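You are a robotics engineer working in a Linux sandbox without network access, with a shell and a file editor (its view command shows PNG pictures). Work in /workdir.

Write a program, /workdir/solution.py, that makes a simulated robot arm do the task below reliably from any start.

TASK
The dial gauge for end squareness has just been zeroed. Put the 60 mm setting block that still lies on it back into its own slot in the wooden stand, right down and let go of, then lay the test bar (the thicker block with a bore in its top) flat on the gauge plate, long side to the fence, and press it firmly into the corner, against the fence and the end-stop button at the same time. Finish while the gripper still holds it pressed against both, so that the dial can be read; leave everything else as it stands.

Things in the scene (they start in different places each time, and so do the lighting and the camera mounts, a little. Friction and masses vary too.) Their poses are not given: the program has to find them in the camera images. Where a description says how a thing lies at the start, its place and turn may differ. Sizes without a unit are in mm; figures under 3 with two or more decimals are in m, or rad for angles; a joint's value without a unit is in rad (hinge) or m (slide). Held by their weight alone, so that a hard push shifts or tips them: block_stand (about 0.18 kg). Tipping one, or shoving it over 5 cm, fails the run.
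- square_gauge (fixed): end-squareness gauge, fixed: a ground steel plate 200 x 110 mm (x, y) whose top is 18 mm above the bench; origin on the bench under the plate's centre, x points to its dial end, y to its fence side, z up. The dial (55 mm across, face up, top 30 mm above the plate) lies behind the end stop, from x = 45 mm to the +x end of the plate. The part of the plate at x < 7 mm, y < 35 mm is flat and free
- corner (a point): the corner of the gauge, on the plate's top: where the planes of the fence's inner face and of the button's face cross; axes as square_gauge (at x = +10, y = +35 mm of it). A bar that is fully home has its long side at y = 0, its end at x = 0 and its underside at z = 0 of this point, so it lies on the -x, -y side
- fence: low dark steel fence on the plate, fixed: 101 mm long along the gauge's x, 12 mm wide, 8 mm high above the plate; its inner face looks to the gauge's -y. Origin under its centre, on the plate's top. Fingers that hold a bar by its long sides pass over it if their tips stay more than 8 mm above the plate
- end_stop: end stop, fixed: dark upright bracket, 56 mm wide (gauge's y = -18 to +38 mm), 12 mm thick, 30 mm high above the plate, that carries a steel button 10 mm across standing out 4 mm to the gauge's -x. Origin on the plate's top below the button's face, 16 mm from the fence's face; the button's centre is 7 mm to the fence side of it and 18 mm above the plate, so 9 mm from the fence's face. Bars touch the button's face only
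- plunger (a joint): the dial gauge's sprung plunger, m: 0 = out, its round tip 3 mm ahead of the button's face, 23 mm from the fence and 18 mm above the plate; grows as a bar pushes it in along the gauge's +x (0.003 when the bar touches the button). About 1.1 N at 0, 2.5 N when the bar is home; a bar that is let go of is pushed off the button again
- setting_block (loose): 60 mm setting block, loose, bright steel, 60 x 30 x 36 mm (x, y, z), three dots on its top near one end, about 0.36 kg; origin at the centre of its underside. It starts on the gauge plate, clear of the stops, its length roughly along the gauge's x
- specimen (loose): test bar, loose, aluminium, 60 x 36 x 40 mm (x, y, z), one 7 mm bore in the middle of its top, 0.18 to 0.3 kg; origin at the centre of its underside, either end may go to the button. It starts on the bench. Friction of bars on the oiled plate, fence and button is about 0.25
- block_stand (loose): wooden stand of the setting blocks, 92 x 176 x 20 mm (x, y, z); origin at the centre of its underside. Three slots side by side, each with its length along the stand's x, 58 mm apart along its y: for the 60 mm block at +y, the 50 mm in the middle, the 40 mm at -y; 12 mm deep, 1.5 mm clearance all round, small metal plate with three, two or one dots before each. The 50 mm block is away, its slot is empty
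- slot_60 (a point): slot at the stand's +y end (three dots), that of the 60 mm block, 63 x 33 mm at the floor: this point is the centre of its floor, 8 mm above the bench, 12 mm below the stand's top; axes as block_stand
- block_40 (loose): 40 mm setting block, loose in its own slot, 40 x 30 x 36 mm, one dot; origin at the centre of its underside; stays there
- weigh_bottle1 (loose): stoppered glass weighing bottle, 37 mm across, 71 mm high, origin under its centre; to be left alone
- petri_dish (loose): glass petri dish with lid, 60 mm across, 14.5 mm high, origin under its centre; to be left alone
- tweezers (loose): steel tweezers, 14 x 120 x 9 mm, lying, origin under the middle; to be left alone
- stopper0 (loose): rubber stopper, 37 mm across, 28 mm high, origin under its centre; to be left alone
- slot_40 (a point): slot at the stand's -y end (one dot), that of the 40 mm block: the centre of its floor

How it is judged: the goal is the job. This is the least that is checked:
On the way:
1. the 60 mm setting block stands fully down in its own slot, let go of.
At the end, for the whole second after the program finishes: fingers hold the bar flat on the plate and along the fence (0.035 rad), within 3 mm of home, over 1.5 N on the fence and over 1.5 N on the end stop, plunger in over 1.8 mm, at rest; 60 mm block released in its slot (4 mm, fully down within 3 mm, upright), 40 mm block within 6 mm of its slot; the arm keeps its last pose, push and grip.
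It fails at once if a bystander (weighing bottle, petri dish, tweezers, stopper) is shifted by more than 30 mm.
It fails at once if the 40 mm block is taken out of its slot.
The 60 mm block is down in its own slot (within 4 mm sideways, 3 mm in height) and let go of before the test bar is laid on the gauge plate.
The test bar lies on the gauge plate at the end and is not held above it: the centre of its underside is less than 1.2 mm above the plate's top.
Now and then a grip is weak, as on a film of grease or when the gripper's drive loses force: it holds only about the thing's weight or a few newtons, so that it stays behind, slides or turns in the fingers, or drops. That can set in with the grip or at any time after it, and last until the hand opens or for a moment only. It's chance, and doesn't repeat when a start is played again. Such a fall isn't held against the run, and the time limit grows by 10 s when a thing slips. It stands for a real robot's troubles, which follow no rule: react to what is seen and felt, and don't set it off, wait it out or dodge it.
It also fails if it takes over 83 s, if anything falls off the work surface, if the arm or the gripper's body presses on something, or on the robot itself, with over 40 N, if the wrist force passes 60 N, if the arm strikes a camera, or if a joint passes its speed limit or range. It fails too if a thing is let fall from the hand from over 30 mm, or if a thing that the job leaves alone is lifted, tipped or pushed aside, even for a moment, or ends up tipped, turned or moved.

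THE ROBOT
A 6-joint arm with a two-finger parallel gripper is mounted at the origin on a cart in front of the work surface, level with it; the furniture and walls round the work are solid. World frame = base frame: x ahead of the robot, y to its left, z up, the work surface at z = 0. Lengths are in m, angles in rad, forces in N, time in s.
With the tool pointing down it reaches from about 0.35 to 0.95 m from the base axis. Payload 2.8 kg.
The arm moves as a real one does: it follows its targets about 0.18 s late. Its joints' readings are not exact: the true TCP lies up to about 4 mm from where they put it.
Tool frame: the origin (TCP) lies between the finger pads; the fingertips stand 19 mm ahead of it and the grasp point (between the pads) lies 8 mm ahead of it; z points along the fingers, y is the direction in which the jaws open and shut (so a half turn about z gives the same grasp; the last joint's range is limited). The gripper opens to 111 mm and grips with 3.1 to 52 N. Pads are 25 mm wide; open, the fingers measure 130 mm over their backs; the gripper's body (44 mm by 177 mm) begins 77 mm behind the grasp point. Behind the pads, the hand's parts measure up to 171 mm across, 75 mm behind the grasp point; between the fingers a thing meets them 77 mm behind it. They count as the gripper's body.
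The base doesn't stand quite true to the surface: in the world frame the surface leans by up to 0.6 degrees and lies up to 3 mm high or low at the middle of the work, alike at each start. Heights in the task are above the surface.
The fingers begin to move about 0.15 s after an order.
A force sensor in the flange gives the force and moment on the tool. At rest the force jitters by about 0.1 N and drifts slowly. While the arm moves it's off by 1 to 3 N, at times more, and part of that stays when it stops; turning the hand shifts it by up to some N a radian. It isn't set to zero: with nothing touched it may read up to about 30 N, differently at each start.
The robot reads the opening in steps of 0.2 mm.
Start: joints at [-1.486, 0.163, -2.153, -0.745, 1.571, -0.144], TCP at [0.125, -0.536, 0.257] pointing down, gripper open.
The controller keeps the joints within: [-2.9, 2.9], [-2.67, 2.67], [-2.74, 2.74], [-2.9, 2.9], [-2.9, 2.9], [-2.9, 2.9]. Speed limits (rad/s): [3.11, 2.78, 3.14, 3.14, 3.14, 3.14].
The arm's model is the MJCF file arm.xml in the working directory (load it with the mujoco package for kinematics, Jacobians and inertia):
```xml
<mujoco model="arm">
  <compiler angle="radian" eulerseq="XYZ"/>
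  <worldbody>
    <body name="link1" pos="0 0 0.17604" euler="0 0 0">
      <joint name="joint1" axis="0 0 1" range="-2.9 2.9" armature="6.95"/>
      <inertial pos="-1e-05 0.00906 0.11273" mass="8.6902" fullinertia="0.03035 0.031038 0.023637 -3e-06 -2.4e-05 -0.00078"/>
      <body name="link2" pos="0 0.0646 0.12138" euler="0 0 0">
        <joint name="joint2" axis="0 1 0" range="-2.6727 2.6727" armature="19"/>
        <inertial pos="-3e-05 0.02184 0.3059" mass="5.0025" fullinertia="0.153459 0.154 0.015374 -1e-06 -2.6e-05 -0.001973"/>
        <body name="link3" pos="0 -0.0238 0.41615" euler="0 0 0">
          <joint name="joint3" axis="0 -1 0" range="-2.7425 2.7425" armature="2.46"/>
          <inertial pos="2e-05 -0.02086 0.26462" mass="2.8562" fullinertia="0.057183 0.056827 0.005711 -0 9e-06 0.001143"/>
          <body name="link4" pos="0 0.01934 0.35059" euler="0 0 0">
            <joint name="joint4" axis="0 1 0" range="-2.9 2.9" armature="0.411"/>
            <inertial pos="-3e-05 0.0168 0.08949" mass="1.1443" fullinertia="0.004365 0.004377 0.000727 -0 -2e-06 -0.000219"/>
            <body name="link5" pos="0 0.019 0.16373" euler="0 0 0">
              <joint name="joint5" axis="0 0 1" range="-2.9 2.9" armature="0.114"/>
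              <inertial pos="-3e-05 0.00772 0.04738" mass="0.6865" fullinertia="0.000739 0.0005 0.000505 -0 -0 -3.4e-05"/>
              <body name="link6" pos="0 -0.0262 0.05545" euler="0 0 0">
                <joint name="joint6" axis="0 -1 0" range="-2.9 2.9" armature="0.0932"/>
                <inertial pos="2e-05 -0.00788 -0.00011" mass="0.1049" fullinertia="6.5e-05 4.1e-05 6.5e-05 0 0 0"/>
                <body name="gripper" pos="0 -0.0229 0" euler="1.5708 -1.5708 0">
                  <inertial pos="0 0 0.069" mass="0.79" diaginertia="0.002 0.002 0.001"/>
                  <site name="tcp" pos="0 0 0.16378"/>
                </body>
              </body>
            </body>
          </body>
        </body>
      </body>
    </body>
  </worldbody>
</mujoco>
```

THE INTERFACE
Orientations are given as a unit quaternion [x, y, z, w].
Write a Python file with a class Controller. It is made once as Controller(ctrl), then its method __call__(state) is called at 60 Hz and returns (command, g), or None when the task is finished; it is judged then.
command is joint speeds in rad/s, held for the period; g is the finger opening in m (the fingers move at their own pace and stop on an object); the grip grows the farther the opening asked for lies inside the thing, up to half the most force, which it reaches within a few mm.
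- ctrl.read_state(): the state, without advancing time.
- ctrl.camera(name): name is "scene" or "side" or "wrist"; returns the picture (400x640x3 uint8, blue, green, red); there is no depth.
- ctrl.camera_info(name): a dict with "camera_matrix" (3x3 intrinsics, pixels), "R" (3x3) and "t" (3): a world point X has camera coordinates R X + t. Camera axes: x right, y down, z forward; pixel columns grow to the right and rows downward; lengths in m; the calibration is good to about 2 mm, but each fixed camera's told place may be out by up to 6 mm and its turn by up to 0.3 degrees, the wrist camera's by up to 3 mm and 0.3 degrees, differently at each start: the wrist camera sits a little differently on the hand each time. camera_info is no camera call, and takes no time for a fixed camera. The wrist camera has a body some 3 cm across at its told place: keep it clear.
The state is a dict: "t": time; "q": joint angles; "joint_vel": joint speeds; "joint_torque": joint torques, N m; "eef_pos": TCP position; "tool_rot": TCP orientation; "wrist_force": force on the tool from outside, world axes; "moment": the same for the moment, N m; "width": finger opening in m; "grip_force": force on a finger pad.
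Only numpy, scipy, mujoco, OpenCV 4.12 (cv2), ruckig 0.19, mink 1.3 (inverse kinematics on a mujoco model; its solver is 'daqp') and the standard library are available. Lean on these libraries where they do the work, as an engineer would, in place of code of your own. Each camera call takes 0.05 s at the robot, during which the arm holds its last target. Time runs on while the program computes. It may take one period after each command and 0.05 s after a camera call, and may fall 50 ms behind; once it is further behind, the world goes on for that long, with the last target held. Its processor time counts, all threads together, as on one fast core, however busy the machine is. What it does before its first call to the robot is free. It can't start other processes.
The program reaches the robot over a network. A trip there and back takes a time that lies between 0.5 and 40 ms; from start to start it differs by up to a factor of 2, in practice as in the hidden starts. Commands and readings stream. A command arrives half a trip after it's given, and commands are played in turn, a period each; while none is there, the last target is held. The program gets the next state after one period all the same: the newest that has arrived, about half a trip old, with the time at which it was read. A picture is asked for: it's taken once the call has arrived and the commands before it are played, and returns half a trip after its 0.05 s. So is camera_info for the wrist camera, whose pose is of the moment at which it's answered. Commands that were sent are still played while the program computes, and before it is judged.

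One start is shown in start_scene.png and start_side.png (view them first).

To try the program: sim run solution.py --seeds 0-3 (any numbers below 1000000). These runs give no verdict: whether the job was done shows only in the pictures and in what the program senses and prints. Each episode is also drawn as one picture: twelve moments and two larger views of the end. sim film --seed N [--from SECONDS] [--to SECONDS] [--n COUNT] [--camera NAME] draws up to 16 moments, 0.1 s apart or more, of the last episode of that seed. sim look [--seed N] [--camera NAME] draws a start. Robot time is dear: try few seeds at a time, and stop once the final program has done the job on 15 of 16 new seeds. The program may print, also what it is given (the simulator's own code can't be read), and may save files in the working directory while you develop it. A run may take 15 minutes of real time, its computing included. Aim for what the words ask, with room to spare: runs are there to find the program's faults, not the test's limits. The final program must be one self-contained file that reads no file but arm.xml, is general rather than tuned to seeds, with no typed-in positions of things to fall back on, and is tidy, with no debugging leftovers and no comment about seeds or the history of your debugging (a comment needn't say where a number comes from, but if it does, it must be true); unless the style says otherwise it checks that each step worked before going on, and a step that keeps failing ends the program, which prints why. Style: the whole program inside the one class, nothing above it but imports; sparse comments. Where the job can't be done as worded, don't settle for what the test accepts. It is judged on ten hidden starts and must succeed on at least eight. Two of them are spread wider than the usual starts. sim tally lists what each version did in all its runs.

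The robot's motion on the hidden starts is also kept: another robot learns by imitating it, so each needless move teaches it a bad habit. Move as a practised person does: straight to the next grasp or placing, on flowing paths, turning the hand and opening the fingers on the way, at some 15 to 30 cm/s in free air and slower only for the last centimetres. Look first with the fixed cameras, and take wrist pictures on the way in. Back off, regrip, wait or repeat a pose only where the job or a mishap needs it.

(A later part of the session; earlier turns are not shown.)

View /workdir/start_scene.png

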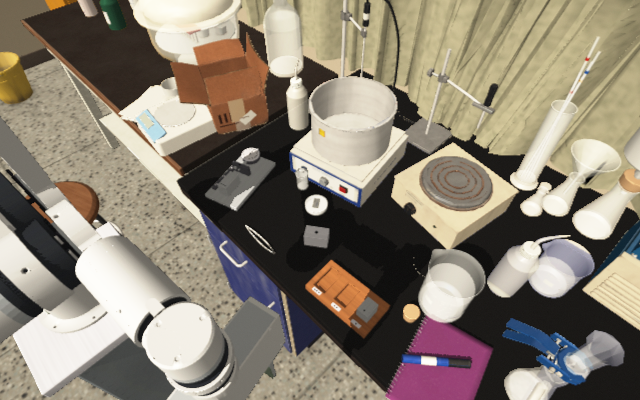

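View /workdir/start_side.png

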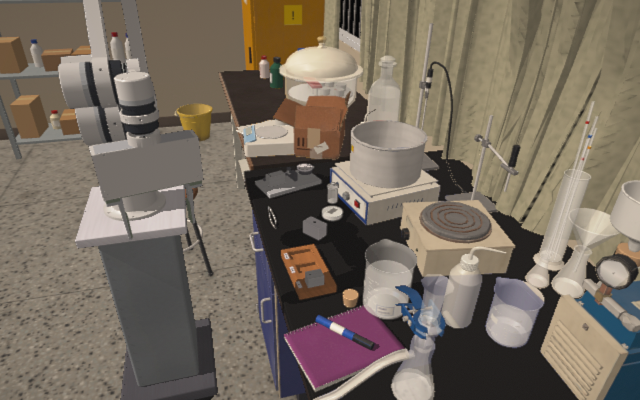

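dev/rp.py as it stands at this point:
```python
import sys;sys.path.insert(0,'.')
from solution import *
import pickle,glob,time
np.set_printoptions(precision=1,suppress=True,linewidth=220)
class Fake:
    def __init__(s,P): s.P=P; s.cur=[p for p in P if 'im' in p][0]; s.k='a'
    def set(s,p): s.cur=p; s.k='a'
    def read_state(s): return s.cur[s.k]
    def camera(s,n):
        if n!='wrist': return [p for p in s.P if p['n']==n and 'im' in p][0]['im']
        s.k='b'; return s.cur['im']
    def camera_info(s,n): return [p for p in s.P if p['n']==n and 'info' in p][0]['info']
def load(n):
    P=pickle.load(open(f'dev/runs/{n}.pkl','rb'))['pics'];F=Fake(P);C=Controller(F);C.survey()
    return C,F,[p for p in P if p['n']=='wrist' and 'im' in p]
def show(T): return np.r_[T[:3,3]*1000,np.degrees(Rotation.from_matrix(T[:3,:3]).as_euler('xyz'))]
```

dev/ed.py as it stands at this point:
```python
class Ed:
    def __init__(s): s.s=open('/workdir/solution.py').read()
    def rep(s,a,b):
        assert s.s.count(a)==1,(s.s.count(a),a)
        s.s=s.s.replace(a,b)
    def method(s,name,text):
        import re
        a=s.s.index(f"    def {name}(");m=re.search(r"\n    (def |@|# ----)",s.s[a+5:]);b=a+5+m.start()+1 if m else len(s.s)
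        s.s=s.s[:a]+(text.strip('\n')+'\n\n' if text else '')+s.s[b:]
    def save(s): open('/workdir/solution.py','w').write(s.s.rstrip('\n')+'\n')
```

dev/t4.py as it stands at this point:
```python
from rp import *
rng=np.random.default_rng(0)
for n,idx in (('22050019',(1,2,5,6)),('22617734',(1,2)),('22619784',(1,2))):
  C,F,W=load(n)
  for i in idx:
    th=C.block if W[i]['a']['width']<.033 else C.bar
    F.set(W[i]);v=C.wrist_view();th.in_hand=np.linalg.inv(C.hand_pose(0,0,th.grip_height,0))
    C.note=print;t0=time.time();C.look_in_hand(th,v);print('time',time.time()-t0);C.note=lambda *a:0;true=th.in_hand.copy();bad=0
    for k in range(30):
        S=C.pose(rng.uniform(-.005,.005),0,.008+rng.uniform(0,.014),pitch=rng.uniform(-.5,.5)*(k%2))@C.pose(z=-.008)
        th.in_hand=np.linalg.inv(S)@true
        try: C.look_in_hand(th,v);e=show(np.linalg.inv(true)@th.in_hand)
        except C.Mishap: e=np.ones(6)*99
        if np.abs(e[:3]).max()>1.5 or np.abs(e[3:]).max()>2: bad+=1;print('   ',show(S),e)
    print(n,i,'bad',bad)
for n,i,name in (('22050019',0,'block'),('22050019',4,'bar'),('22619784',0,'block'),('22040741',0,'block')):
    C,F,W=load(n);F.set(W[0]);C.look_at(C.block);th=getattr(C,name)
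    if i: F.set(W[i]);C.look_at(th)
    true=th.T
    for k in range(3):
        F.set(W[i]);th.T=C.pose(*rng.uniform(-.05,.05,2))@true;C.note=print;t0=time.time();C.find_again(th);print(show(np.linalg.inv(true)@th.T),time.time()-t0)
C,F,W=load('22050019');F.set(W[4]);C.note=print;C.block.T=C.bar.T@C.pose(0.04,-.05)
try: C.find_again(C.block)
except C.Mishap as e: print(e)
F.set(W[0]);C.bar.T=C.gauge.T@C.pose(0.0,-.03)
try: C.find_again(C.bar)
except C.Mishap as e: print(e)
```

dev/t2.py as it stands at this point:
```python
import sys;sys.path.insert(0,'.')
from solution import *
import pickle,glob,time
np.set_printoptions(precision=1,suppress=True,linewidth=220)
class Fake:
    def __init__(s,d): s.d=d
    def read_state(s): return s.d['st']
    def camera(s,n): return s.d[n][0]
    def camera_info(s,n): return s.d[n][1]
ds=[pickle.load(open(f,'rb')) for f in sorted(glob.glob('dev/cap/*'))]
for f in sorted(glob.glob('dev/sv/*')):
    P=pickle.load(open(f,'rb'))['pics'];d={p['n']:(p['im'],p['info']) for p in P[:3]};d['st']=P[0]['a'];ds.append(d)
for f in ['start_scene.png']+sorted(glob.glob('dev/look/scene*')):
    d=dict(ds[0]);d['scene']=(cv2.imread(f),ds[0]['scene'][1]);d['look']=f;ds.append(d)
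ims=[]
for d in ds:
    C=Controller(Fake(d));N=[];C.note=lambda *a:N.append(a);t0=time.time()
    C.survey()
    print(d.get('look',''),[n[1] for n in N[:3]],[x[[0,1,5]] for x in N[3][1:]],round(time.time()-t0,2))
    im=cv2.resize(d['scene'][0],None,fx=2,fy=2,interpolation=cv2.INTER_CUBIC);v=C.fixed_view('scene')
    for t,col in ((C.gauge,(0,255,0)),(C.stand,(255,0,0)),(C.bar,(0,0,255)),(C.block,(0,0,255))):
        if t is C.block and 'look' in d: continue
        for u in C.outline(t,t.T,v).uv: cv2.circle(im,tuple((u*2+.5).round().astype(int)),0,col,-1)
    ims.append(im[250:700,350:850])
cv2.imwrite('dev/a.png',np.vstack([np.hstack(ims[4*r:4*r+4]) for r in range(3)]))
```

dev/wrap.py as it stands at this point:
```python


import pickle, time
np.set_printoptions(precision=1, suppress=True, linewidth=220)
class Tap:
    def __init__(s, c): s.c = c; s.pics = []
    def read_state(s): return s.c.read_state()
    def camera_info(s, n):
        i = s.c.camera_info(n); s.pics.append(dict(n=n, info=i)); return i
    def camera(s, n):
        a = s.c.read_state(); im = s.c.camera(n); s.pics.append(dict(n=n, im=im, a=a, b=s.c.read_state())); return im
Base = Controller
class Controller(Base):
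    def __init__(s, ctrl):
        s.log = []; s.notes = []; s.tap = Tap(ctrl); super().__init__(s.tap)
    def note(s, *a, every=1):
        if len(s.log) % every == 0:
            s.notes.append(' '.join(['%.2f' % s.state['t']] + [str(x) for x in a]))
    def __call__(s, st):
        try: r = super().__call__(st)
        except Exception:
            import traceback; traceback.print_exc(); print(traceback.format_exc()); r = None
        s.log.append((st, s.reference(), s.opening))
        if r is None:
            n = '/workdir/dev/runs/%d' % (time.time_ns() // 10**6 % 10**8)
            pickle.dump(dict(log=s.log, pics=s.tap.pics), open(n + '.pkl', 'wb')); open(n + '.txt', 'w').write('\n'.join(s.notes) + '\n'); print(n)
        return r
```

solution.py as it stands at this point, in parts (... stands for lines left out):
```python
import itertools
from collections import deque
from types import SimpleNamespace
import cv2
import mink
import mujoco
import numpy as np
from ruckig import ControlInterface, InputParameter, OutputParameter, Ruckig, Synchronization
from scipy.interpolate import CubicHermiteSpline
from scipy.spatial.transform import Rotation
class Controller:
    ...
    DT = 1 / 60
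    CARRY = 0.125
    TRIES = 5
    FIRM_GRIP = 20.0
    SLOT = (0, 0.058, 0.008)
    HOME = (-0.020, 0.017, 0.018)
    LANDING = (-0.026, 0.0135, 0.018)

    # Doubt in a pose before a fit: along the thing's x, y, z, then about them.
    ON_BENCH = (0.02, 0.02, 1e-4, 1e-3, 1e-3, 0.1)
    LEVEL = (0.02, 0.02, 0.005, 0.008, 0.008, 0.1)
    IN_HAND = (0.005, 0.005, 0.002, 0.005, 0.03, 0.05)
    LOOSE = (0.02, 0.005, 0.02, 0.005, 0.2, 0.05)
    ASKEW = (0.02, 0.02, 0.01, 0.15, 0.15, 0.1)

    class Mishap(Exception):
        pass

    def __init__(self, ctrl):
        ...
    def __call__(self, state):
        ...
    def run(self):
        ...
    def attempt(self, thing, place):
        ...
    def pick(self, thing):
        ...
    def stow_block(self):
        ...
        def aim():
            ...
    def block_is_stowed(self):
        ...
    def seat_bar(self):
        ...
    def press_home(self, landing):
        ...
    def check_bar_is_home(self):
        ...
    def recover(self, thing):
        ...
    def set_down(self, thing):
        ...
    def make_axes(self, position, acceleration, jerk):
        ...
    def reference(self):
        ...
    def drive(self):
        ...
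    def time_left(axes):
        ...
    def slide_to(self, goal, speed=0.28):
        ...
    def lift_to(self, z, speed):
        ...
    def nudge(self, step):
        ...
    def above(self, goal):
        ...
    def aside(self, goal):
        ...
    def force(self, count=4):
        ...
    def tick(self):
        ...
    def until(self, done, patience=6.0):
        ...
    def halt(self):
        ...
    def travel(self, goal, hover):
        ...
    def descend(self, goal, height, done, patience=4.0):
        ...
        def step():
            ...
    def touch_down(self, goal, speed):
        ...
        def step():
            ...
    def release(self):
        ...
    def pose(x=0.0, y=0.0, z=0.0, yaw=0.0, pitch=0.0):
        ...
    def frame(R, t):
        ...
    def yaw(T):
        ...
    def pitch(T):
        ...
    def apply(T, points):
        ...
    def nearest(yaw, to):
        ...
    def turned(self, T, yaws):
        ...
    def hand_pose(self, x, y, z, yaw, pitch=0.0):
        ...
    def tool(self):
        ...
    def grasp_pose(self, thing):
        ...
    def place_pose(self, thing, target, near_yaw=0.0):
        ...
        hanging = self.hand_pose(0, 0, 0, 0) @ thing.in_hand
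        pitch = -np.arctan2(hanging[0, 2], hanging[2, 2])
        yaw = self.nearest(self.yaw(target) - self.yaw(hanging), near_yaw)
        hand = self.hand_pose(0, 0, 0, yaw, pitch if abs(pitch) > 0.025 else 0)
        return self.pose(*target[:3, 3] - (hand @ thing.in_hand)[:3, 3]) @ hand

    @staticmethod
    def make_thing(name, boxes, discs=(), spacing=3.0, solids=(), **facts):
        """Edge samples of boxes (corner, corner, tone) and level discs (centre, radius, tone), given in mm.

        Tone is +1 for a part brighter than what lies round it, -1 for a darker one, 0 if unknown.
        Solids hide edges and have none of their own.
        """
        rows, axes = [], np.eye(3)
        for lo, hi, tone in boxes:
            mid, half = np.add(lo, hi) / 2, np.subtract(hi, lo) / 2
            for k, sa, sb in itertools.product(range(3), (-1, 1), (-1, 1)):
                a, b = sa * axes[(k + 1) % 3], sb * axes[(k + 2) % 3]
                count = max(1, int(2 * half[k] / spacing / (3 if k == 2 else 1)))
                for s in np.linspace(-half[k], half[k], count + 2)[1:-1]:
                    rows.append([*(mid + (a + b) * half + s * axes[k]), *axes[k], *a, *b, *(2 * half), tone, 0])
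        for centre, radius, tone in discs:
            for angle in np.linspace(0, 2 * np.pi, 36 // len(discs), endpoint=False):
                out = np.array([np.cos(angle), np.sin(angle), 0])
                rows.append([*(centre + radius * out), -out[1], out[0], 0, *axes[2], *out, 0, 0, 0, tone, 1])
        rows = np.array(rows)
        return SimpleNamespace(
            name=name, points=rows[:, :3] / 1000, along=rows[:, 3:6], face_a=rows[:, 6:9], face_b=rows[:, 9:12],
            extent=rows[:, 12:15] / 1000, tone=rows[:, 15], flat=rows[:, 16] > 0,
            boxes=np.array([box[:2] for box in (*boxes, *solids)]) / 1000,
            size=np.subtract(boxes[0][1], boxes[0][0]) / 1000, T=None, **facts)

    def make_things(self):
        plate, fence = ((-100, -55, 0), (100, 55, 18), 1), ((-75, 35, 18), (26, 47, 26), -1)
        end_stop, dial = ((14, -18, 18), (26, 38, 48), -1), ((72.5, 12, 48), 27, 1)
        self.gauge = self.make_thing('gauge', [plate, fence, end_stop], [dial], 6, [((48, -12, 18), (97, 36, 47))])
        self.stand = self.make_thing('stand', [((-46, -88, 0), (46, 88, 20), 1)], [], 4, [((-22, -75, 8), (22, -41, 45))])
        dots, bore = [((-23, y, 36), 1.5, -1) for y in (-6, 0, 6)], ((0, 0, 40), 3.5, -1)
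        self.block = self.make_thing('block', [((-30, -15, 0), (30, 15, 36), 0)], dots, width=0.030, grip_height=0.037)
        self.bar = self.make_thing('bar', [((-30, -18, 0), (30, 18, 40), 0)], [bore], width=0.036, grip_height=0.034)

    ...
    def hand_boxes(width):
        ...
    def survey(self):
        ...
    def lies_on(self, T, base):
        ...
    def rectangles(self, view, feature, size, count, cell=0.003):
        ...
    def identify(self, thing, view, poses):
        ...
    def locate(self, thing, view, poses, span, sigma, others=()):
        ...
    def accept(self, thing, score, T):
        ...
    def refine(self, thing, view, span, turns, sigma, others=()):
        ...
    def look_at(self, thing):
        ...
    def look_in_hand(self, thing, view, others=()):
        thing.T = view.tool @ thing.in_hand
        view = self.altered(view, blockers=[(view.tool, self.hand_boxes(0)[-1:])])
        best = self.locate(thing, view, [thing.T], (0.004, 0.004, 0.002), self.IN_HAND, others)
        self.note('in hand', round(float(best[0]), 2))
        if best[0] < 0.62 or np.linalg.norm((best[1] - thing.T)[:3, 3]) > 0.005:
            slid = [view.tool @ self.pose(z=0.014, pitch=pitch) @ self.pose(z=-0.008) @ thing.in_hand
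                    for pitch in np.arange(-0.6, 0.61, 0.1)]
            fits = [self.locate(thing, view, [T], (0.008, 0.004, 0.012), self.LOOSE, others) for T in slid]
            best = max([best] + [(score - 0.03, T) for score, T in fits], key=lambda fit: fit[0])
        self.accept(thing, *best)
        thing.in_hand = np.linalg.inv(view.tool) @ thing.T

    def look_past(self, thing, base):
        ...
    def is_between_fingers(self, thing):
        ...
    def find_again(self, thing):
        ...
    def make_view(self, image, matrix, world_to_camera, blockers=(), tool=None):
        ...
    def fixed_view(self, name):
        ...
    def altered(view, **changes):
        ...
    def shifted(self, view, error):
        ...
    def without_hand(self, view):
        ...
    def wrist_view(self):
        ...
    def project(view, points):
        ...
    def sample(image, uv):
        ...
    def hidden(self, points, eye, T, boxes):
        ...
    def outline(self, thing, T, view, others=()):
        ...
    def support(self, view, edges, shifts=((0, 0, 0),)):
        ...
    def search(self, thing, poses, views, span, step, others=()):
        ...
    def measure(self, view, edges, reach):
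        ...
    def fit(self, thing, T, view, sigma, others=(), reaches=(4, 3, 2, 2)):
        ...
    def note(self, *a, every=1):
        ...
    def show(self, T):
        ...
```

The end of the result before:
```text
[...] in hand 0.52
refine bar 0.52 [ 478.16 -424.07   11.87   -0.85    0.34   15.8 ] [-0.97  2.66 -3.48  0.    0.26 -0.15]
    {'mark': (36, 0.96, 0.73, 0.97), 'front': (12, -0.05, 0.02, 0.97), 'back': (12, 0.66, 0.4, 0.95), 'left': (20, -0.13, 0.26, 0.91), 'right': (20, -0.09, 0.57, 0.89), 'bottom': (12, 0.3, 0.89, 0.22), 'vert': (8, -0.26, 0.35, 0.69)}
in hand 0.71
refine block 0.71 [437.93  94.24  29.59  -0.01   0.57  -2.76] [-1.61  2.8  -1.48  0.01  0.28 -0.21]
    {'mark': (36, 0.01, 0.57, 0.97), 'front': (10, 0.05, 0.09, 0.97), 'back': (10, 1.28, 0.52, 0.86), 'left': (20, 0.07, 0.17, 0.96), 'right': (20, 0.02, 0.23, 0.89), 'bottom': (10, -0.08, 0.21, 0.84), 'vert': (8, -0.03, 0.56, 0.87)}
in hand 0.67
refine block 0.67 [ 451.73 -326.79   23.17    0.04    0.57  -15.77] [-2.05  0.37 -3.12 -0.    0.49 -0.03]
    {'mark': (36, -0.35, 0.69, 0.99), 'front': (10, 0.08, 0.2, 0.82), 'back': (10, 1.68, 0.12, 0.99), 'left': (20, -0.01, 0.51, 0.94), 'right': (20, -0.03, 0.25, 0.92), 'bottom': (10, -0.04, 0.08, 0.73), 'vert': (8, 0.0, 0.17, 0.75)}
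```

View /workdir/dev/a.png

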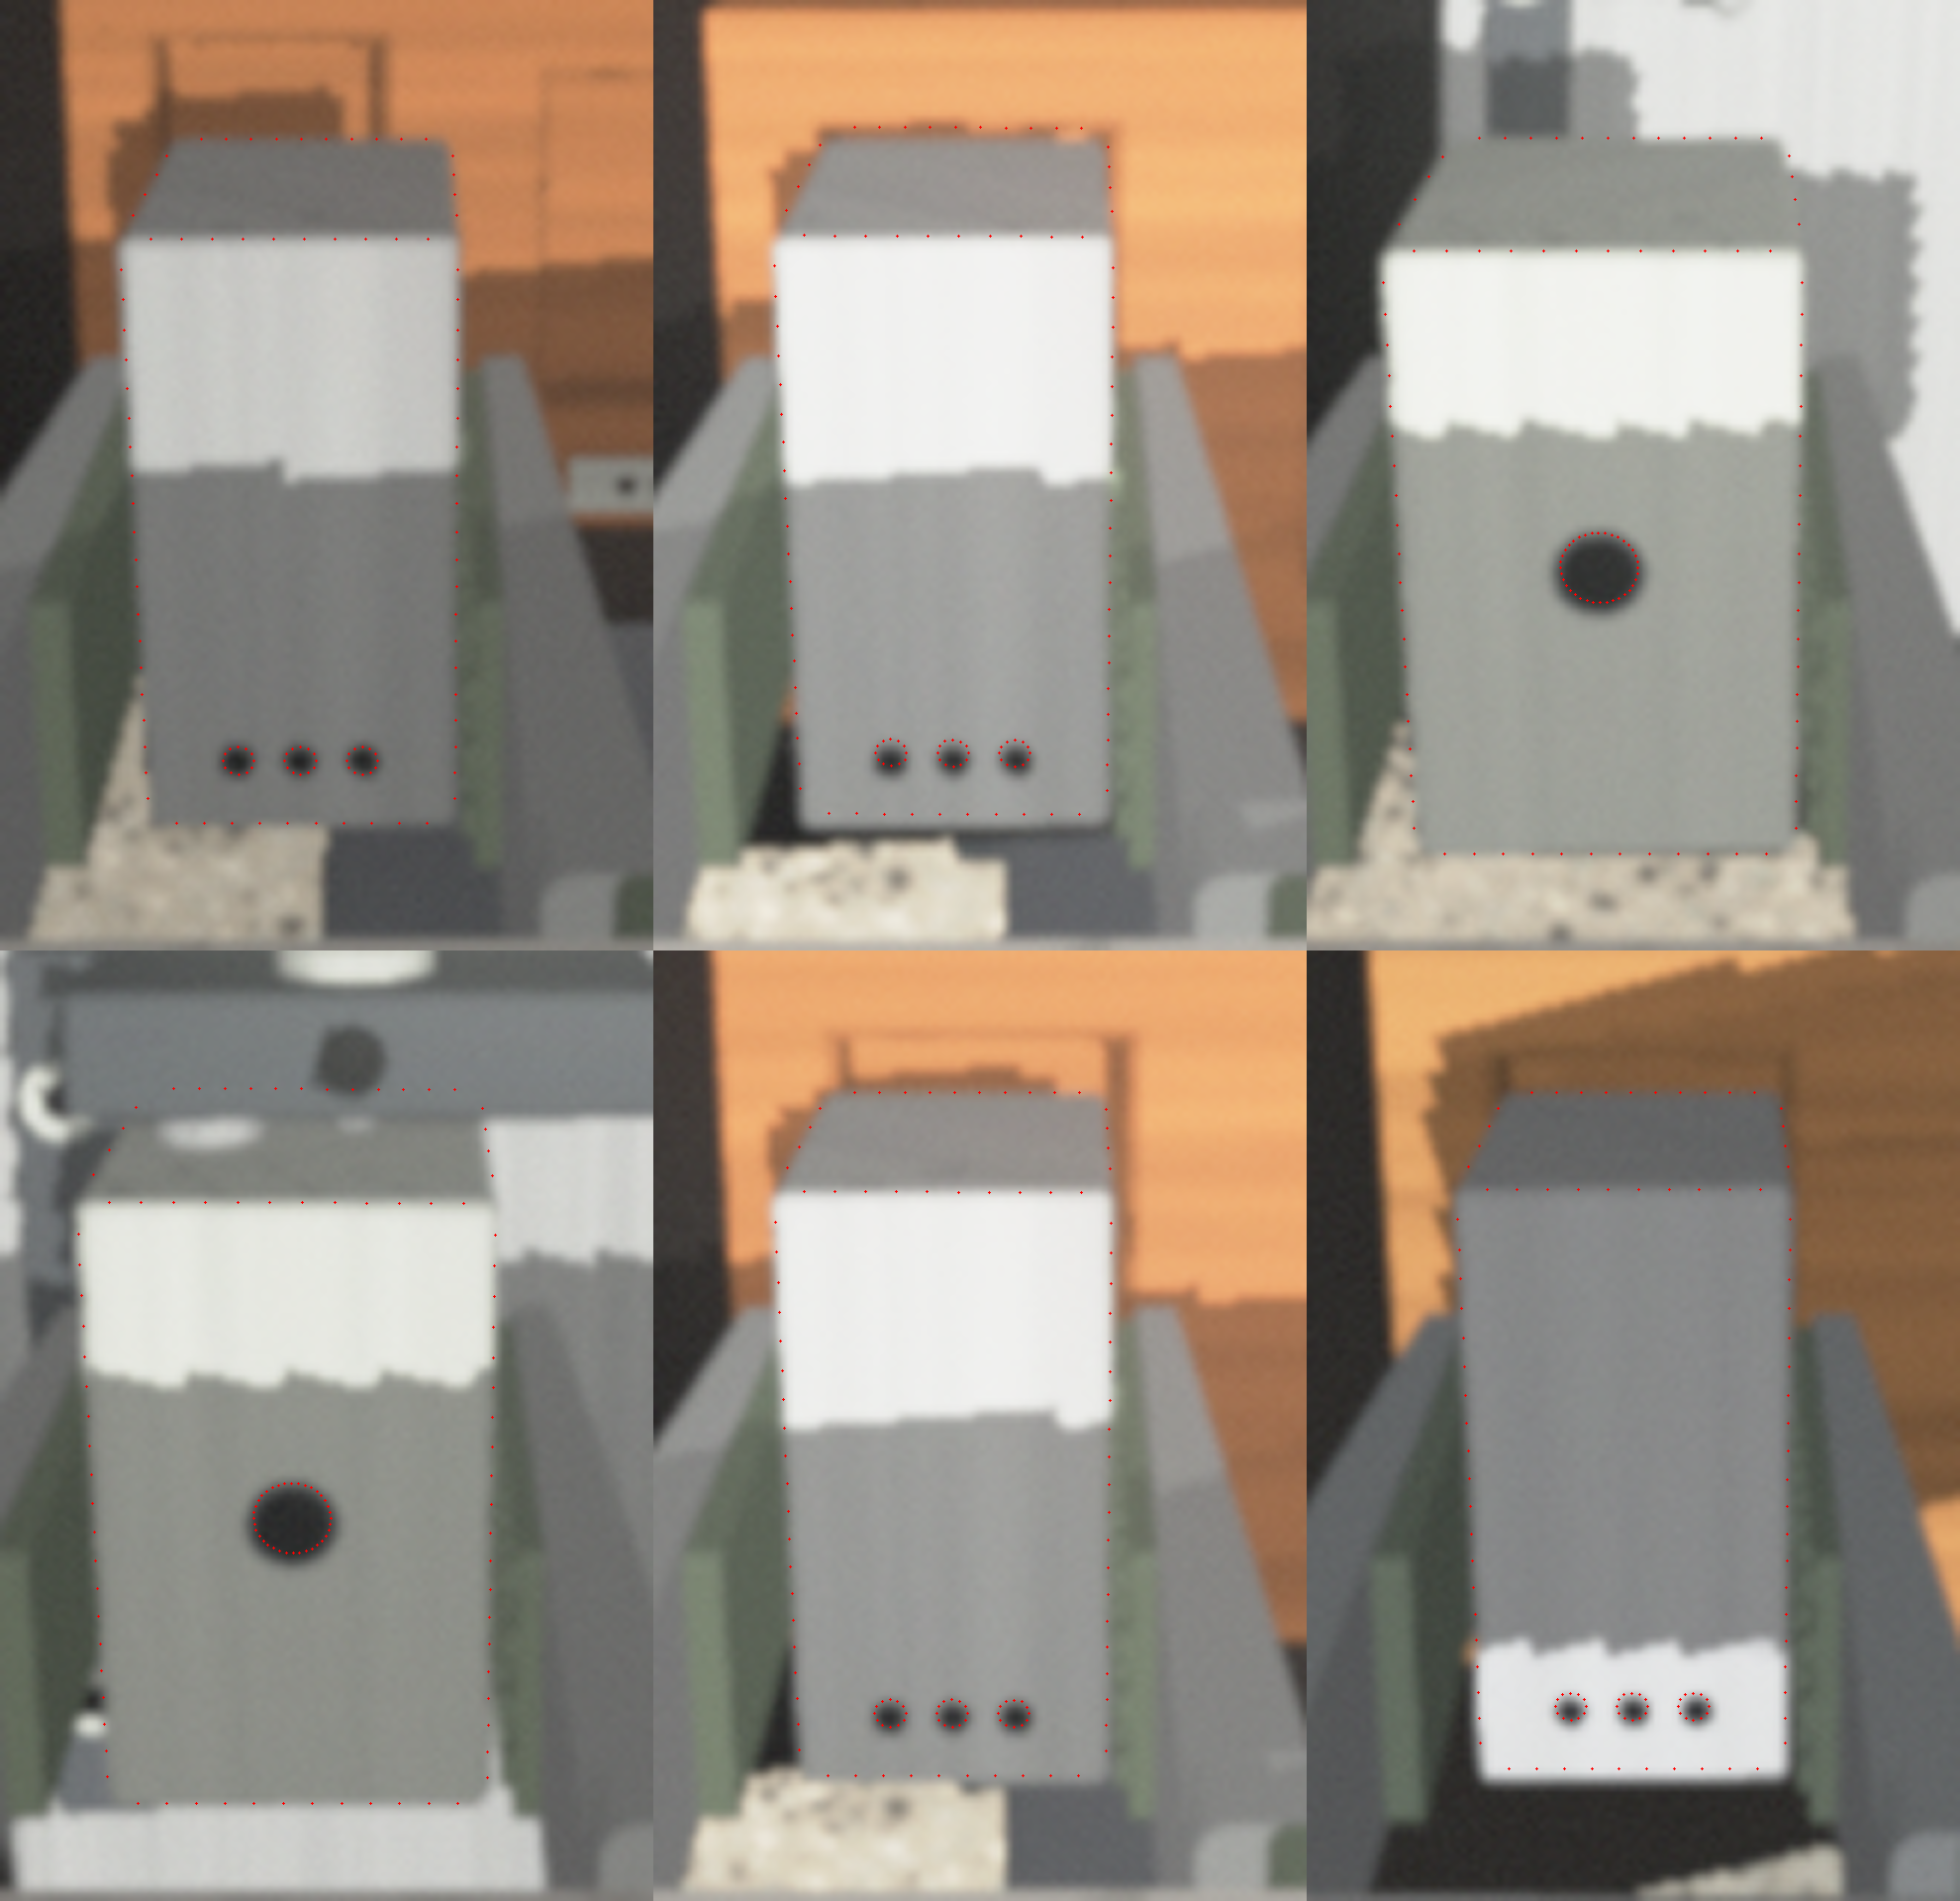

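```bash
cd /workdir; cat > dev/t6.py <<'E'
from rp import *
np.set_printoptions(precision=2)
V=[]
for n,idx in (('22050019',(1,2,5,6)),('22617734',(1,2)),('22619784',(1,2))):
  C,F,W=load(n)
  for i in idx:
    F.set(W[i]);v=C.wrist_view();v.blockers=[];V.append((W[i]['a']['width']<.033,v))
for blk in (True,False):
  res=[]
  for h in (0,.2,.3,.4,.5,.6,.8):
   for dz in (0,.5,1):
    for p in ((-23.4,-23.2,-23,-22.8,-22.6) if blk else (3.5,3.7,3.9,4.1)):
     for r in ((1.3,1.5) if blk else (0,)):
      th=C.make_thing('b',[((-30,-15,0),(30,15,36),0)],[((p,y,36),r,-1) for y in (-6,0,6)]) if blk else C.make_thing('b',[((-30,-18,0),(30,18,40),0)],[((0,0,40),p,-1)])
      n=(th.face_a+th.face_b)*~th.flat[:,None];th.points=th.points-n*[h,h,h*dz]/1000;th.boxes=th.boxes+np.array([[1,1,1],[-1,-1,-1]])*.001
      o=[]
      for b,v in V:
        if b!=blk: continue
        s,T=C.locate(th,v,[v.tool@np.linalg.inv(C.hand_pose(0,0,.037 if blk else .034,0))],(.004,.004,.002),(.005,.005,.005,.004,.004,.05));o.append((s,*show(C.hand_pose(0,0,0,0)@np.linalg.inv(v.tool)@T)[[0,2]]))
      o=np.array(o);res.append((o[:,0].mean(),h,dz,p,r,o[:,1],o[:,2]))
  res.sort(key=lambda r:-r[0])
  for r in res[:10]: print(r)
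E
python dev/t6.py
```

```text
(np.float64(0.7267704939479844), 0.2, 0.5, -22.6, 1.5, array([-0.57, -0.08, -0.66, -0.53, -1.13, -1.09]), array([-36.79, -36.08, -35.87, -35.74, -37.43, -37.49]))
(np.float64(0.7265779614471852), 0.2, 0, -22.6, 1.5, array([-0.59, -0.05, -0.7 , -0.52, -1.22, -1.14]), array([-36.82, -36.07, -35.95, -35.77, -37.54, -37.56]))
(np.float64(0.7263549458415017), 0.3, 0.5, -22.6, 1.5, array([-0.3 ,  0.22, -0.39, -0.18, -0.51, -0.67]), array([-36.35, -35.62, -35.45, -35.19, -36.48, -36.86]))
(np.float64(0.7248792664236601), 0.3, 1, -22.6, 1.5, array([-0.28,  0.13, -0.42, -0.23, -0.57, -0.66]), array([-36.32, -35.71, -35.51, -35.25, -36.58, -36.87]))
(np.float64(0.7243993322787098), 0.2, 1, -22.6, 1.5, array([-0.55, -0.11, -0.57, -0.52, -1.09, -1.05]), array([-36.76, -36.11, -35.75, -35.69, -37.39, -37.44]))
(np.float64(0.7241329665602089), 0.3, 0, -22.6, 1.5, array([-0.32,  0.3 , -0.41, -0.14, -0.51, -0.72]), array([-36.4 , -35.53, -35.49, -35.18, -36.49, -36.91]))
(np.float64(0.7199667392496552), 0.4, 0, -22.6, 1.5, array([-0.06,  0.59, -0.09,  0.17, -0.09, -0.3 ]), array([-35.98, -35.08, -34.98, -34.67, -35.83, -36.28]))
(np.float64(0.7187057821267895), 0.2, 0, -22.8, 1.5, array([-0.66, -0.12, -0.77, -0.53, -1.14, -1.17]), array([-37.18, -36.41, -36.3 , -35.99, -37.75, -37.91]))
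(np.float64(0.7159463911605158), 0.2, 0.5, -22.8, 1.5, array([-0.65, -0.2 , -0.77, -0.55, -1.1 , -1.13]), array([-37.18, -36.51, -36.3 , -36.02, -37.73, -37.87]))
(np.float64(0.7150405562413669), 0.3, 0, -22.8, 1.5, array([-0.4 ,  0.19, -0.45, -0.22, -0.59, -0.7 ]), array([-36.79, -35.94, -35.82, -35.53, -36.97, -37.22]))
(np.float64(0.719274330850876), 0.6, 1, 3.9, 0, array([1.29, 1.16]), array([-32.46, -32.85]))
(np.float64(0.717505706174496), 0.5, 1, 4.1, 0, array([0.92, 0.76]), array([-33.21, -33.63]))
(np.float64(0.7166805317133762), 0.4, 1, 4.1, 0, array([0.63, 0.45]), array([-33.82, -34.26]))
(np.float64(0.7151645234668211), 0.5, 1, 3.9, 0, array([0.97, 0.83]), array([-33.08, -33.52]))
(np.float64(0.7095509062977983), 0.8, 0.5, 3.9, 0, array([1.97, 1.77]), array([-31.36, -31.8 ]))
(np.float64(0.7092502875009379), 0.6, 1, 4.1, 0, array([1.22, 1.09]), array([-32.59, -32.98]))
(np.float64(0.7089026648744949), 0.8, 1, 3.9, 0, array([1.91, 1.76]), array([-31.23, -31.64]))
(np.float64(0.7086863756114802), 0.3, 1, 4.1, 0, array([0.33, 0.1 ]), array([-34.43, -34.93]))
(np.float64(0.7078590723130748), 0.6, 0.5, 3.9, 0, array([1.27, 1.13]), array([-32.64, -33.06]))
(np.float64(0.7045608556448526), 0.4, 1, 3.9, 0, array([0.67, 0.51]), array([-33.71, -34.19]))
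```

```bash
cd /workdir; sed -i 's/(-23.4,-23.2,-23,-22.8,-22.6)/(-22.6,-22.4,-22.2,-22,-21.8)/; s/for blk in (True,False)/for blk in (True,)/; s/for dz in (0,.5,1)/for dz in (1,)/' dev/t6.py; python dev/t6.py
python - <<'E'
import sys;sys.path.insert(0,'dev')
from ed import Ed
e=Ed()
e.rep("spacing=3.0, solids=(), **facts","spacing=3.0, solids=(), bevel=0.0, **facts")
e.rep("mid, half = np.add(lo, hi) / 2, np.subtract(hi, lo) / 2","mid, half = np.add(lo, hi) / 2, np.subtract(hi, lo) / 2 - bevel")
e.rep("boxes=np.array([box[:2] for box in (*boxes, *solids)]) / 1000,","boxes=(np.array([box[:2] for box in (*boxes, *solids)]) + [[bevel], [-bevel]]) / 1000,")
e.rep("[((-23, y, 36), 1.5, -1) for y in (-6, 0, 6)], ((0, 0, 40), 3.5, -1)","[((-22.4, y, 36), 1.5, -1) for y in (-6, 0, 6)], ((0, 0, 40), 4, -1)")
e.rep("dots, width=0.030,","dots, bevel=0.25,\n                                     width=0.030,")
e.rep("[bore], width=0.036,","[bore], bevel=0.35,\n                                   width=0.036,")
e.rep("IN_HAND = (0.005, 0.005, 0.002, 0.005, 0.03, 0.05)","IN_HAND = (0.005, 0.005, 0.001, 0.003, 0.002, 0.05)")
e.rep("best[0] < 0.62","best[0] < 0.6")
e.save()
w=open('dev/wrap.py').read()
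w=w.replace("s.log = []; s.notes = [];","s.log = []; s.n = '/workdir/dev/runs/%d' % (time.time_ns() // 10**5 % 10**9); print(s.n); s.f = open(s.n + '.txt', 'w', buffering=1);")
w=w.replace("s.notes.append(' '.join(['%.2f' % s.state['t']] + [str(x) for x in a]))","s.f.write(' '.join(['%.2f' % s.state['t']] + [str(x) for x in a]) + '\\n')")
a=w.index("        if r is None:");w=w[:a]+'''        if r is None or len(s.log) % 30 == 0 or s.tap.pics:
            with open(s.n + '.pk', 'ab') as f: pickle.dump((s.log[s.k:], s.tap.pics), f)
            s.k = len(s.log); s.tap.pics = []
        return r
    k = 0
'''
open('dev/wrap.py','w').write(w)
open('dev/ld.py','w').write('''import pickle,os
def read(n):
    if os.path.exists(f'dev/runs/{n}.pkl'): return pickle.load(open(f'dev/runs/{n}.pkl','rb'))
    L=[];P=[];f=open(f'dev/runs/{n}.pk','rb')
    try:
        while True: a,b=pickle.load(f);L+=a;P+=b
    except EOFError: return dict(log=L,pics=P)
''')
import re
for f in ('lg','pv','rp'):
    s=open(f'dev/{f}.py').read();s=re.sub(r"pickle.load\(open\(f'dev/runs/\{(.*?)\}.pkl','rb'\)\)",r"read(\1)",s);open(f'dev/{f}.py','w').write('from ld import read\n'+s)
E
sed -i '/^C,F,W=load(.22050019.);F.set(W\[4\])/s/F.set(W\[4\])/F.set(W[0]);C.look_at(C.block);F.set(W[4])/' dev/t4.py; python dev/t4.py | cut -c1-170;  python dev/t2.py | cut -c1-110
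```

```text
(np.float64(0.7416804729778104), 0.5, 1, -22, 1.5, array([0.47, 0.92, 0.4 , 0.49, 0.24, 0.13]), array([-34.38, -33.8 , -33.51, -33.44, -34.53, -34.8 ]))
(np.float64(0.7401911053548861), 0.4, 1, -22, 1.5, array([ 0.19,  0.59,  0.08,  0.19, -0.21, -0.26]), array([-34.89, -34.36, -34.05, -33.93, -35.31, -35.47]))
(np.float64(0.7399885083027286), 0.5, 1, -21.8, 1.5, array([0.53, 0.96, 0.44, 0.53, 0.19, 0.11]), array([-34.1 , -33.54, -33.23, -33.14, -34.48, -34.67]))
(np.float64(0.7376000961989254), 0.4, 1, -22.2, 1.5, array([ 0.14,  0.6 ,  0.02,  0.15, -0.18, -0.26]), array([-35.15, -34.52, -34.32, -34.19, -35.39, -35.67]))
(np.float64(0.7373848381412326), 0.6, 1, -21.8, 1.5, array([0.8 , 1.23, 0.67, 0.84, 0.65, 0.52]), array([-33.63, -33.09, -32.84, -32.65, -33.69, -33.96]))
(np.float64(0.7370728530835987), 0.3, 1, -22.2, 1.5, array([-0.16,  0.25, -0.27, -0.16, -0.62, -0.61]), array([-35.67, -35.13, -34.84, -34.72, -36.16, -36.23]))
(np.float64(0.7323353282359708), 0.3, 1, -22.4, 1.5, array([-0.21,  0.21, -0.35, -0.18, -0.56, -0.63]), array([-35.97, -35.35, -35.13, -34.94, -36.25, -36.51]))
(np.float64(0.7286628908683243), 0.2, 1, -22.4, 1.5, array([-0.5 , -0.03, -0.49, -0.52, -0.9 , -0.91]), array([-36.43, -35.8 , -35.43, -35.52, -36.88, -36.97]))
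(np.float64(0.7284410175249487), 0.4, 1, -22.4, 1.5, array([ 0.06,  0.49, -0.06,  0.11, -0.15, -0.27]), array([-35.52, -34.9 , -34.67, -34.46, -35.6 , -35.96]))
(np.float64(0.7259994605685239), 0.5, 1, -22.2, 1.5, array([0.4 , 0.84, 0.28, 0.47, 0.27, 0.13]), array([-34.74, -34.1 , -33.86, -33.63, -34.66, -35.05]))
in hand 0.66
refine block 0.66 [443.9  81.8  89.5   0.   -0.3  -2.6] [-0.2  2.5  1.2 -0.   0.  -0. ]
time 0.00407719612121582
22050019 1 bad 0
in hand 0.57
refine block 0.61 [446.4  91.7  34.8  -0.   -2.   -3. ] [ 1.4  2.5  0.9 -0.1 -1.7 -0.3]
time 0.053795814514160156
22050019 2 bad 0
in hand 0.76
refine bar 0.76 [ 472.4 -419.3   92.6   -0.7   -0.3   18.2] [ 0.5  2.4 -0.1  0.   0.  -0.1]
time 0.0048863887786865234
    [-1.4  0.   5.8  0.   0.   0. ] [ 0.8 -0.2  1.7 -0.   0.   0. ]
22050019 5 bad 1
in hand 0.7
refine bar 0.7 [ 479.5 -423.9   15.1   -0.9    0.1   15.8] [ 0.4  2.4 -0.3  0.   0.  -0.1]
time 0.004624128341674805
22050019 6 bad 0
in hand 0.66
refine block 0.66 [434.4  83.6  89.    0.   -0.1  -2.7] [-0.4  2.5  1.5  0.   0.  -0.1]
time 0.0035762786865234375
22617734 1 bad 0
in hand 0.67
refine block 0.67 [439.3  93.9  32.8  -0.    0.3  -2.7] [-0.3  2.5  1.7  0.   0.  -0.1]
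time 0.003611326217651367
22617734 2 bad 0
in hand 0.58
refine block 0.67 [ 448.2 -315.6   87.7   -0.2    0.5  -15.6] [-1.2  0.1  0.   0.   0.9  0.1]
time 0.05458688735961914
    [3.7 0.  4.4 0.  0.  0. ] [ 0.5 -0.2  1.8 -0.   0.   0.2]
    [-4.2  0.   4.5  0.   0.   0. ] [ 0.6 -0.3  2.1 -0.   0.   0.3]
22619784 1 bad 2
in hand 0.54
refine block 0.63 [ 452.6 -327.2   25.6    0.1    0.7  -15.8] [-1.1  0.2 -0.7  0.   0.6 -0. ]
time 0.049448251724243164
22619784 2 bad 0
found [ 448.1 -440.8   13.5    1.3    0.3   13.2] [(0.64, 0.51), (0.26, 0.42), (0.26, 0.41), (0.22, 0.35), (0.2, 0.34), (0.18, 0.35), (0.2, 0.32)]
[ 0.5  0.5  1.6  1.1  0.1 -0.2] 1.0080134868621826
found [ 448.1 -440.8   13.6    1.3    0.3   13.2] [(0.64, 0.51), (0.26, 0.42), (0.22, 0.46), (0.39, 0.25), (0.26, 0.38), (0.22, 0.35), (0.21, 0.35)]
[ 0.5  0.5  1.7  1.1  0.1 -0.2] 0.9945926666259766
found [ 448.1 -440.8   13.6    1.4    0.3   13.1] [(0.64, 0.51), (0.64, 0.51), (0.64, 0.51), (0.26, 0.42), (0.29, 0.33), (0.22, 0.35), (0.19, 0.32)]
[ 0.5  0.6  1.7  1.2  0.1 -0.2] 0.982140302658081
found [ 440.2 -187.7   -1.4   -0.5    0.4 -131.9] [(0.77, 0.83), (0.77, 0.83), (0.77, 0.83), (0.77, 0.83), (0.77, 0.83), (0.3, 0.38), (0.3, 0.38)]
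[  0.    0.3  -0.3  -0.4   0.2 179.9] 1.1044256687164307
found [ 440.2 -187.7   -1.4   -0.5    0.4 -131.9] [(0.77, 0.83), (0.77, 0.83), (0.77, 0.83), (0.77, 0.83), (0.77, 0.83), (0.3, 0.38), (0.3, 0.38)]
[  0.    0.3  -0.3  -0.4   0.2 179.9] 1.163118600845337
found [ 440.1 -187.7   -1.6    0.5   -0.4   48.1] [(0.77, 0.83), (0.77, 0.83), (0.77, 0.83), (0.77, 0.83), (0.77, 0.83), (0.25, 0.6), (0.3, 0.38)]
[-0.   0.3 -0.5  0.4 -0.3 -0.1] 1.0830833911895752
found [461.8  71.1  15.8   1.1  -0.1 -15.6] [(0.49, 0.52), (0.32, 0.41), (0.18, 0.5), (0.3, 0.38), (0.15, 0.52), (0.26, 0.4), (0.28, 0.37)]
[ 0.7  0.3  1.4  0.9 -0.5 -0.4] 0.9570486545562744
found [461.8  71.2  16.    1.3  -0.1 -15.7] [(0.49, 0.53), (0.49, 0.52), (0.18, 0.5), (0.15, 0.52), (0.33, 0.33), (0.28, 0.37), (0.28, 0.36)]
[ 0.7  0.4  1.5  1.1 -0.5 -0.5] 0.9374001026153564
found [461.8  71.1  15.9   1.1  -0.  -15.6] [(0.49, 0.52), (0.34, 0.5), (0.31, 0.4), (0.32, 0.38), (0.18, 0.5), (0.15, 0.52), (0.33, 0.33)]
[ 0.7  0.3  1.4  0.9 -0.4 -0.4] 0.9823486804962158
found [458.   41.2  22.1   0.8  -1.7 -12.5] [(0.48, 0.57), (0.48, 0.57), (0.47, 0.57), (0.2, 0.55), (0.36, 0.34), (0.19, 0.48), (0.28, 0.33)]
[ 3.2 -0.9  5.5  0.4 -2.1 -1.6] 0.9362330436706543
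found [458.3  42.1  21.6  -1.4  -2.3  -7.3] [(0.35, 0.54), (0.35, 0.54), (0.2, 0.55), (0.36, 0.34), (0.19, 0.48), (0.25, 0.36), (0.19, 0.33)]
 [[0.8, 0.45, 0.38, 0.35], [0.85, 0.19, 0.19], [0.82, 0.44, 0.34, 0.33]] [array([ 559.8, -443.4,    3.1]), arr
 [[0.66, 0.52, 0.37, 0.35], [0.86, 0.42, 0.17], [0.84, 0.44, 0.4, 0.29]] [array([502.6,  60. , -14.5]), array(
 [[0.65, 0.48, 0.35, 0.35], [0.84, 0.18, 0.17], [0.81, 0.41, 0.39, 0.38]] [array([494.4,  27.2, -17.6]), array
 [[0.78, 0.46, 0.41, 0.38], [0.85, 0.4, 0.25], [0.83, 0.45, 0.42, 0.41]] [array([ 504.2, -437.4,   15.4]), arr
 [[0.75, 0.42, 0.38, 0.37], [0.86, 0.19, 0.17], [0.85, 0.45, 0.43, 0.37]] [array([ 539.5, -387.2,   -7.5]), ar
 [[0.7, 0.47, 0.39, 0.35], [0.85, 0.21, 0.19], [0.82, 0.43, 0.37, 0.34]] [array([512.9,  -6.1,  -4.6]), array(
 [[0.63, 0.47, 0.35, 0.34], [0.85, 0.19, 0.16], [0.83, 0.43, 0.41, 0.34]] [array([540.8,  18.2, -15.2]), array
 [[0.72, 0.45, 0.36, 0.36], [0.82, 0.18, 0.17], [0.82, 0.42, 0.39, 0.35]] [array([ 501.1, -396.9,  -10.1]), ar
 [[0.65, 0.48, 0.35, 0.35], [0.84, 0.18, 0.17], [0.81, 0.41, 0.39, 0.38]] [array([494.4,  27.2, -17.6]), array
 [[0.78, 0.46, 0.41, 0.38], [0.85, 0.4, 0.25], [0.83, 0.45, 0.42, 0.41]] [array([ 504.2, -437.4,   15.4]), arr
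 [[0.64, 0.45, 0.35, 0.33], [0.85, 0.21, 0.17], [0.82, 0.44, 0.43, 0.34]] [array([523.1,  45.8, -12.7]), array
start_scene.png [[0.69, 0.47, 0.38, 0.37], [0.8, 0.2, 0.11], [0.75, 0.45, 0.38, 0.36]] [array([442. ,  13.4,  
dev/look/scene_0.png [[0.64, 0.47, 0.39, 0.33], [0.83, 0.16, 0.09], [0.8, 0.41, 0.4, 0.38]] [array([490.5,  54
dev/look/scene_1.png [[0.8, 0.45, 0.42, 0.38], [0.86, 0.25, 0.19], [0.83, 0.45, 0.45, 0.38]] [array([ 496. , -
dev/look/scene_10.png [[0.64, 0.44, 0.35, 0.33], [0.85, 0.14, 0.0], [0.82, 0.43, 0.42, 0.36]] [array([490.8,  
dev/look/scene_11.png [[0.66, 0.54, 0.37, 0.36], [0.86, 0.24, 0.18], [0.8, 0.43, 0.37, 0.35]] [array([527.9,  
dev/look/scene_12.png [[0.77, 0.42, 0.4, 0.35], [0.63, 0.19, 0.07], [0.82, 0.41, 0.4, 0.35]] [array([ 565.7, -
dev/look/scene_13.png [[0.67, 0.43, 0.42, 0.37], [0.72, 0.19, 0.14], [0.8, 0.45, 0.41, 0.4]] [array([ 554.8, -
dev/look/scene_14.png [[0.78, 0.44, 0.35, 0.31], [0.81, 0.19, 0.0], [0.79, 0.43, 0.42, 0.36]] [array([ 460.8, 
dev/look/scene_15.png [[0.67, 0.49, 0.36, 0.35], [0.85, 0.15, 0.15], [0.84, 0.42, 0.35, 0.3]] [array([456.2,  
dev/look/scene_16.png [[0.75, 0.43, 0.36, 0.36], [0.85, 0.2, 0.18], [0.82, 0.44, 0.41, 0.33]] [array([ 557. , 
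dev/look/scene_17.png [[0.67, 0.45, 0.39, 0.35], [0.86, 0.22, 0.0], [0.82, 0.43, 0.31, 0.3]] [array([518.1,  1
dev/look/scene_18.png [[0.73, 0.47, 0.39, 0.35], [0.83, 0.19, 0.17], [0.82, 0.41, 0.38, 0.37]] [array([ 490.9,
dev/look/scene_19.png [[0.72, 0.49, 0.42, 0.4], [0.84, 0.21, 0.18], [0.83, 0.43, 0.42, 0.3]] [array([ 496.3, -
dev/look/scene_2.png [[0.68, 0.52, 0.33, 0.31], [0.85, 0.42, 0.16], [0.84, 0.44, 0.42, 0.35]] [array([496.1,  
dev/look/scene_20.png [[0.77, 0.43, 0.4, 0.36], [0.81, 0.28, 0.16], [0.77, 0.48, 0.44, 0.44]] [array([ 551.2, 
dev/look/scene_21.png [[0.59, 0.45, 0.39, 0.34], [0.86, 0.22, 0.2], [0.84, 0.45, 0.42, 0.39]] [array([578.8,  
dev/look/scene_22.png [[0.77, 0.45, 0.35, 0.35], [0.83, 0.19, 0.18], [0.81, 0.42, 0.39, 0.34]] [array([ 534.6,
dev/look/scene_23.png [[0.63, 0.46, 0.37, 0.34], [0.83, 0.14, 0.09], [0.83, 0.43, 0.41, 0.4]] [array([498.5,  
dev/look/scene_3.png [[0.8, 0.45, 0.38, 0.35], [0.85, 0.19, 0.19], [0.82, 0.44, 0.34, 0.34]] [array([ 559.8, -
dev/look/scene_4.png [[0.64, 0.44, 0.39, 0.34], [0.85, 0.3, 0.13], [0.83, 0.4, 0.34, 0.33]] [array([524.5,  48
dev/look/scene_5.png [[0.77, 0.42, 0.37, 0.31], [0.84, 0.35, 0.1], [0.85, 0.49, 0.43, 0.42]] [array([ 524.3, -
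dev/look/scene_6.png [[0.7, 0.47, 0.36, 0.34], [0.85, 0.21, 0.19], [0.82, 0.43, 0.38, 0.32]] [array([478.1, -1
dev/look/scene_7.png [[0.75, 0.42, 0.36, 0.35], [0.81, 0.17, 0.17], [0.82, 0.41, 0.36, 0.29]] [array([ 499.1, 
dev/look/scene_8.png [[0.7, 0.45, 0.34, 0.34], [0.83, 0.49, 0.45], [0.83, 0.43, 0.41, 0.38]] [array([461. ,  5
dev/look/scene_9.png [[0.78, 0.44, 0.43, 0.37], [0.84, 0.19, 0.11], [0.85, 0.45, 0.42, 0.42]] [array([ 503.9, 
Traceback (most recent call last):
  File "/workdir/dev/t4.py", line 21, in <module>
    F.set(W[i]);th.T=C.pose(*rng.uniform(-.05,.05,2))@true;C.note=print;t0=time.time();C.find_again(th);print(show(np.linalg.inv(true)@th.T),time.time()-t0)
                                                                                       ~~~~~~~~~~~~^^^^
  File "/workdir/solution.py", line 574, in find_again
    raise self.Mishap(f'the {thing.name} is not to be seen standing upright')
solution.Controller.Mishap: the block is not to be seen standing upright
```

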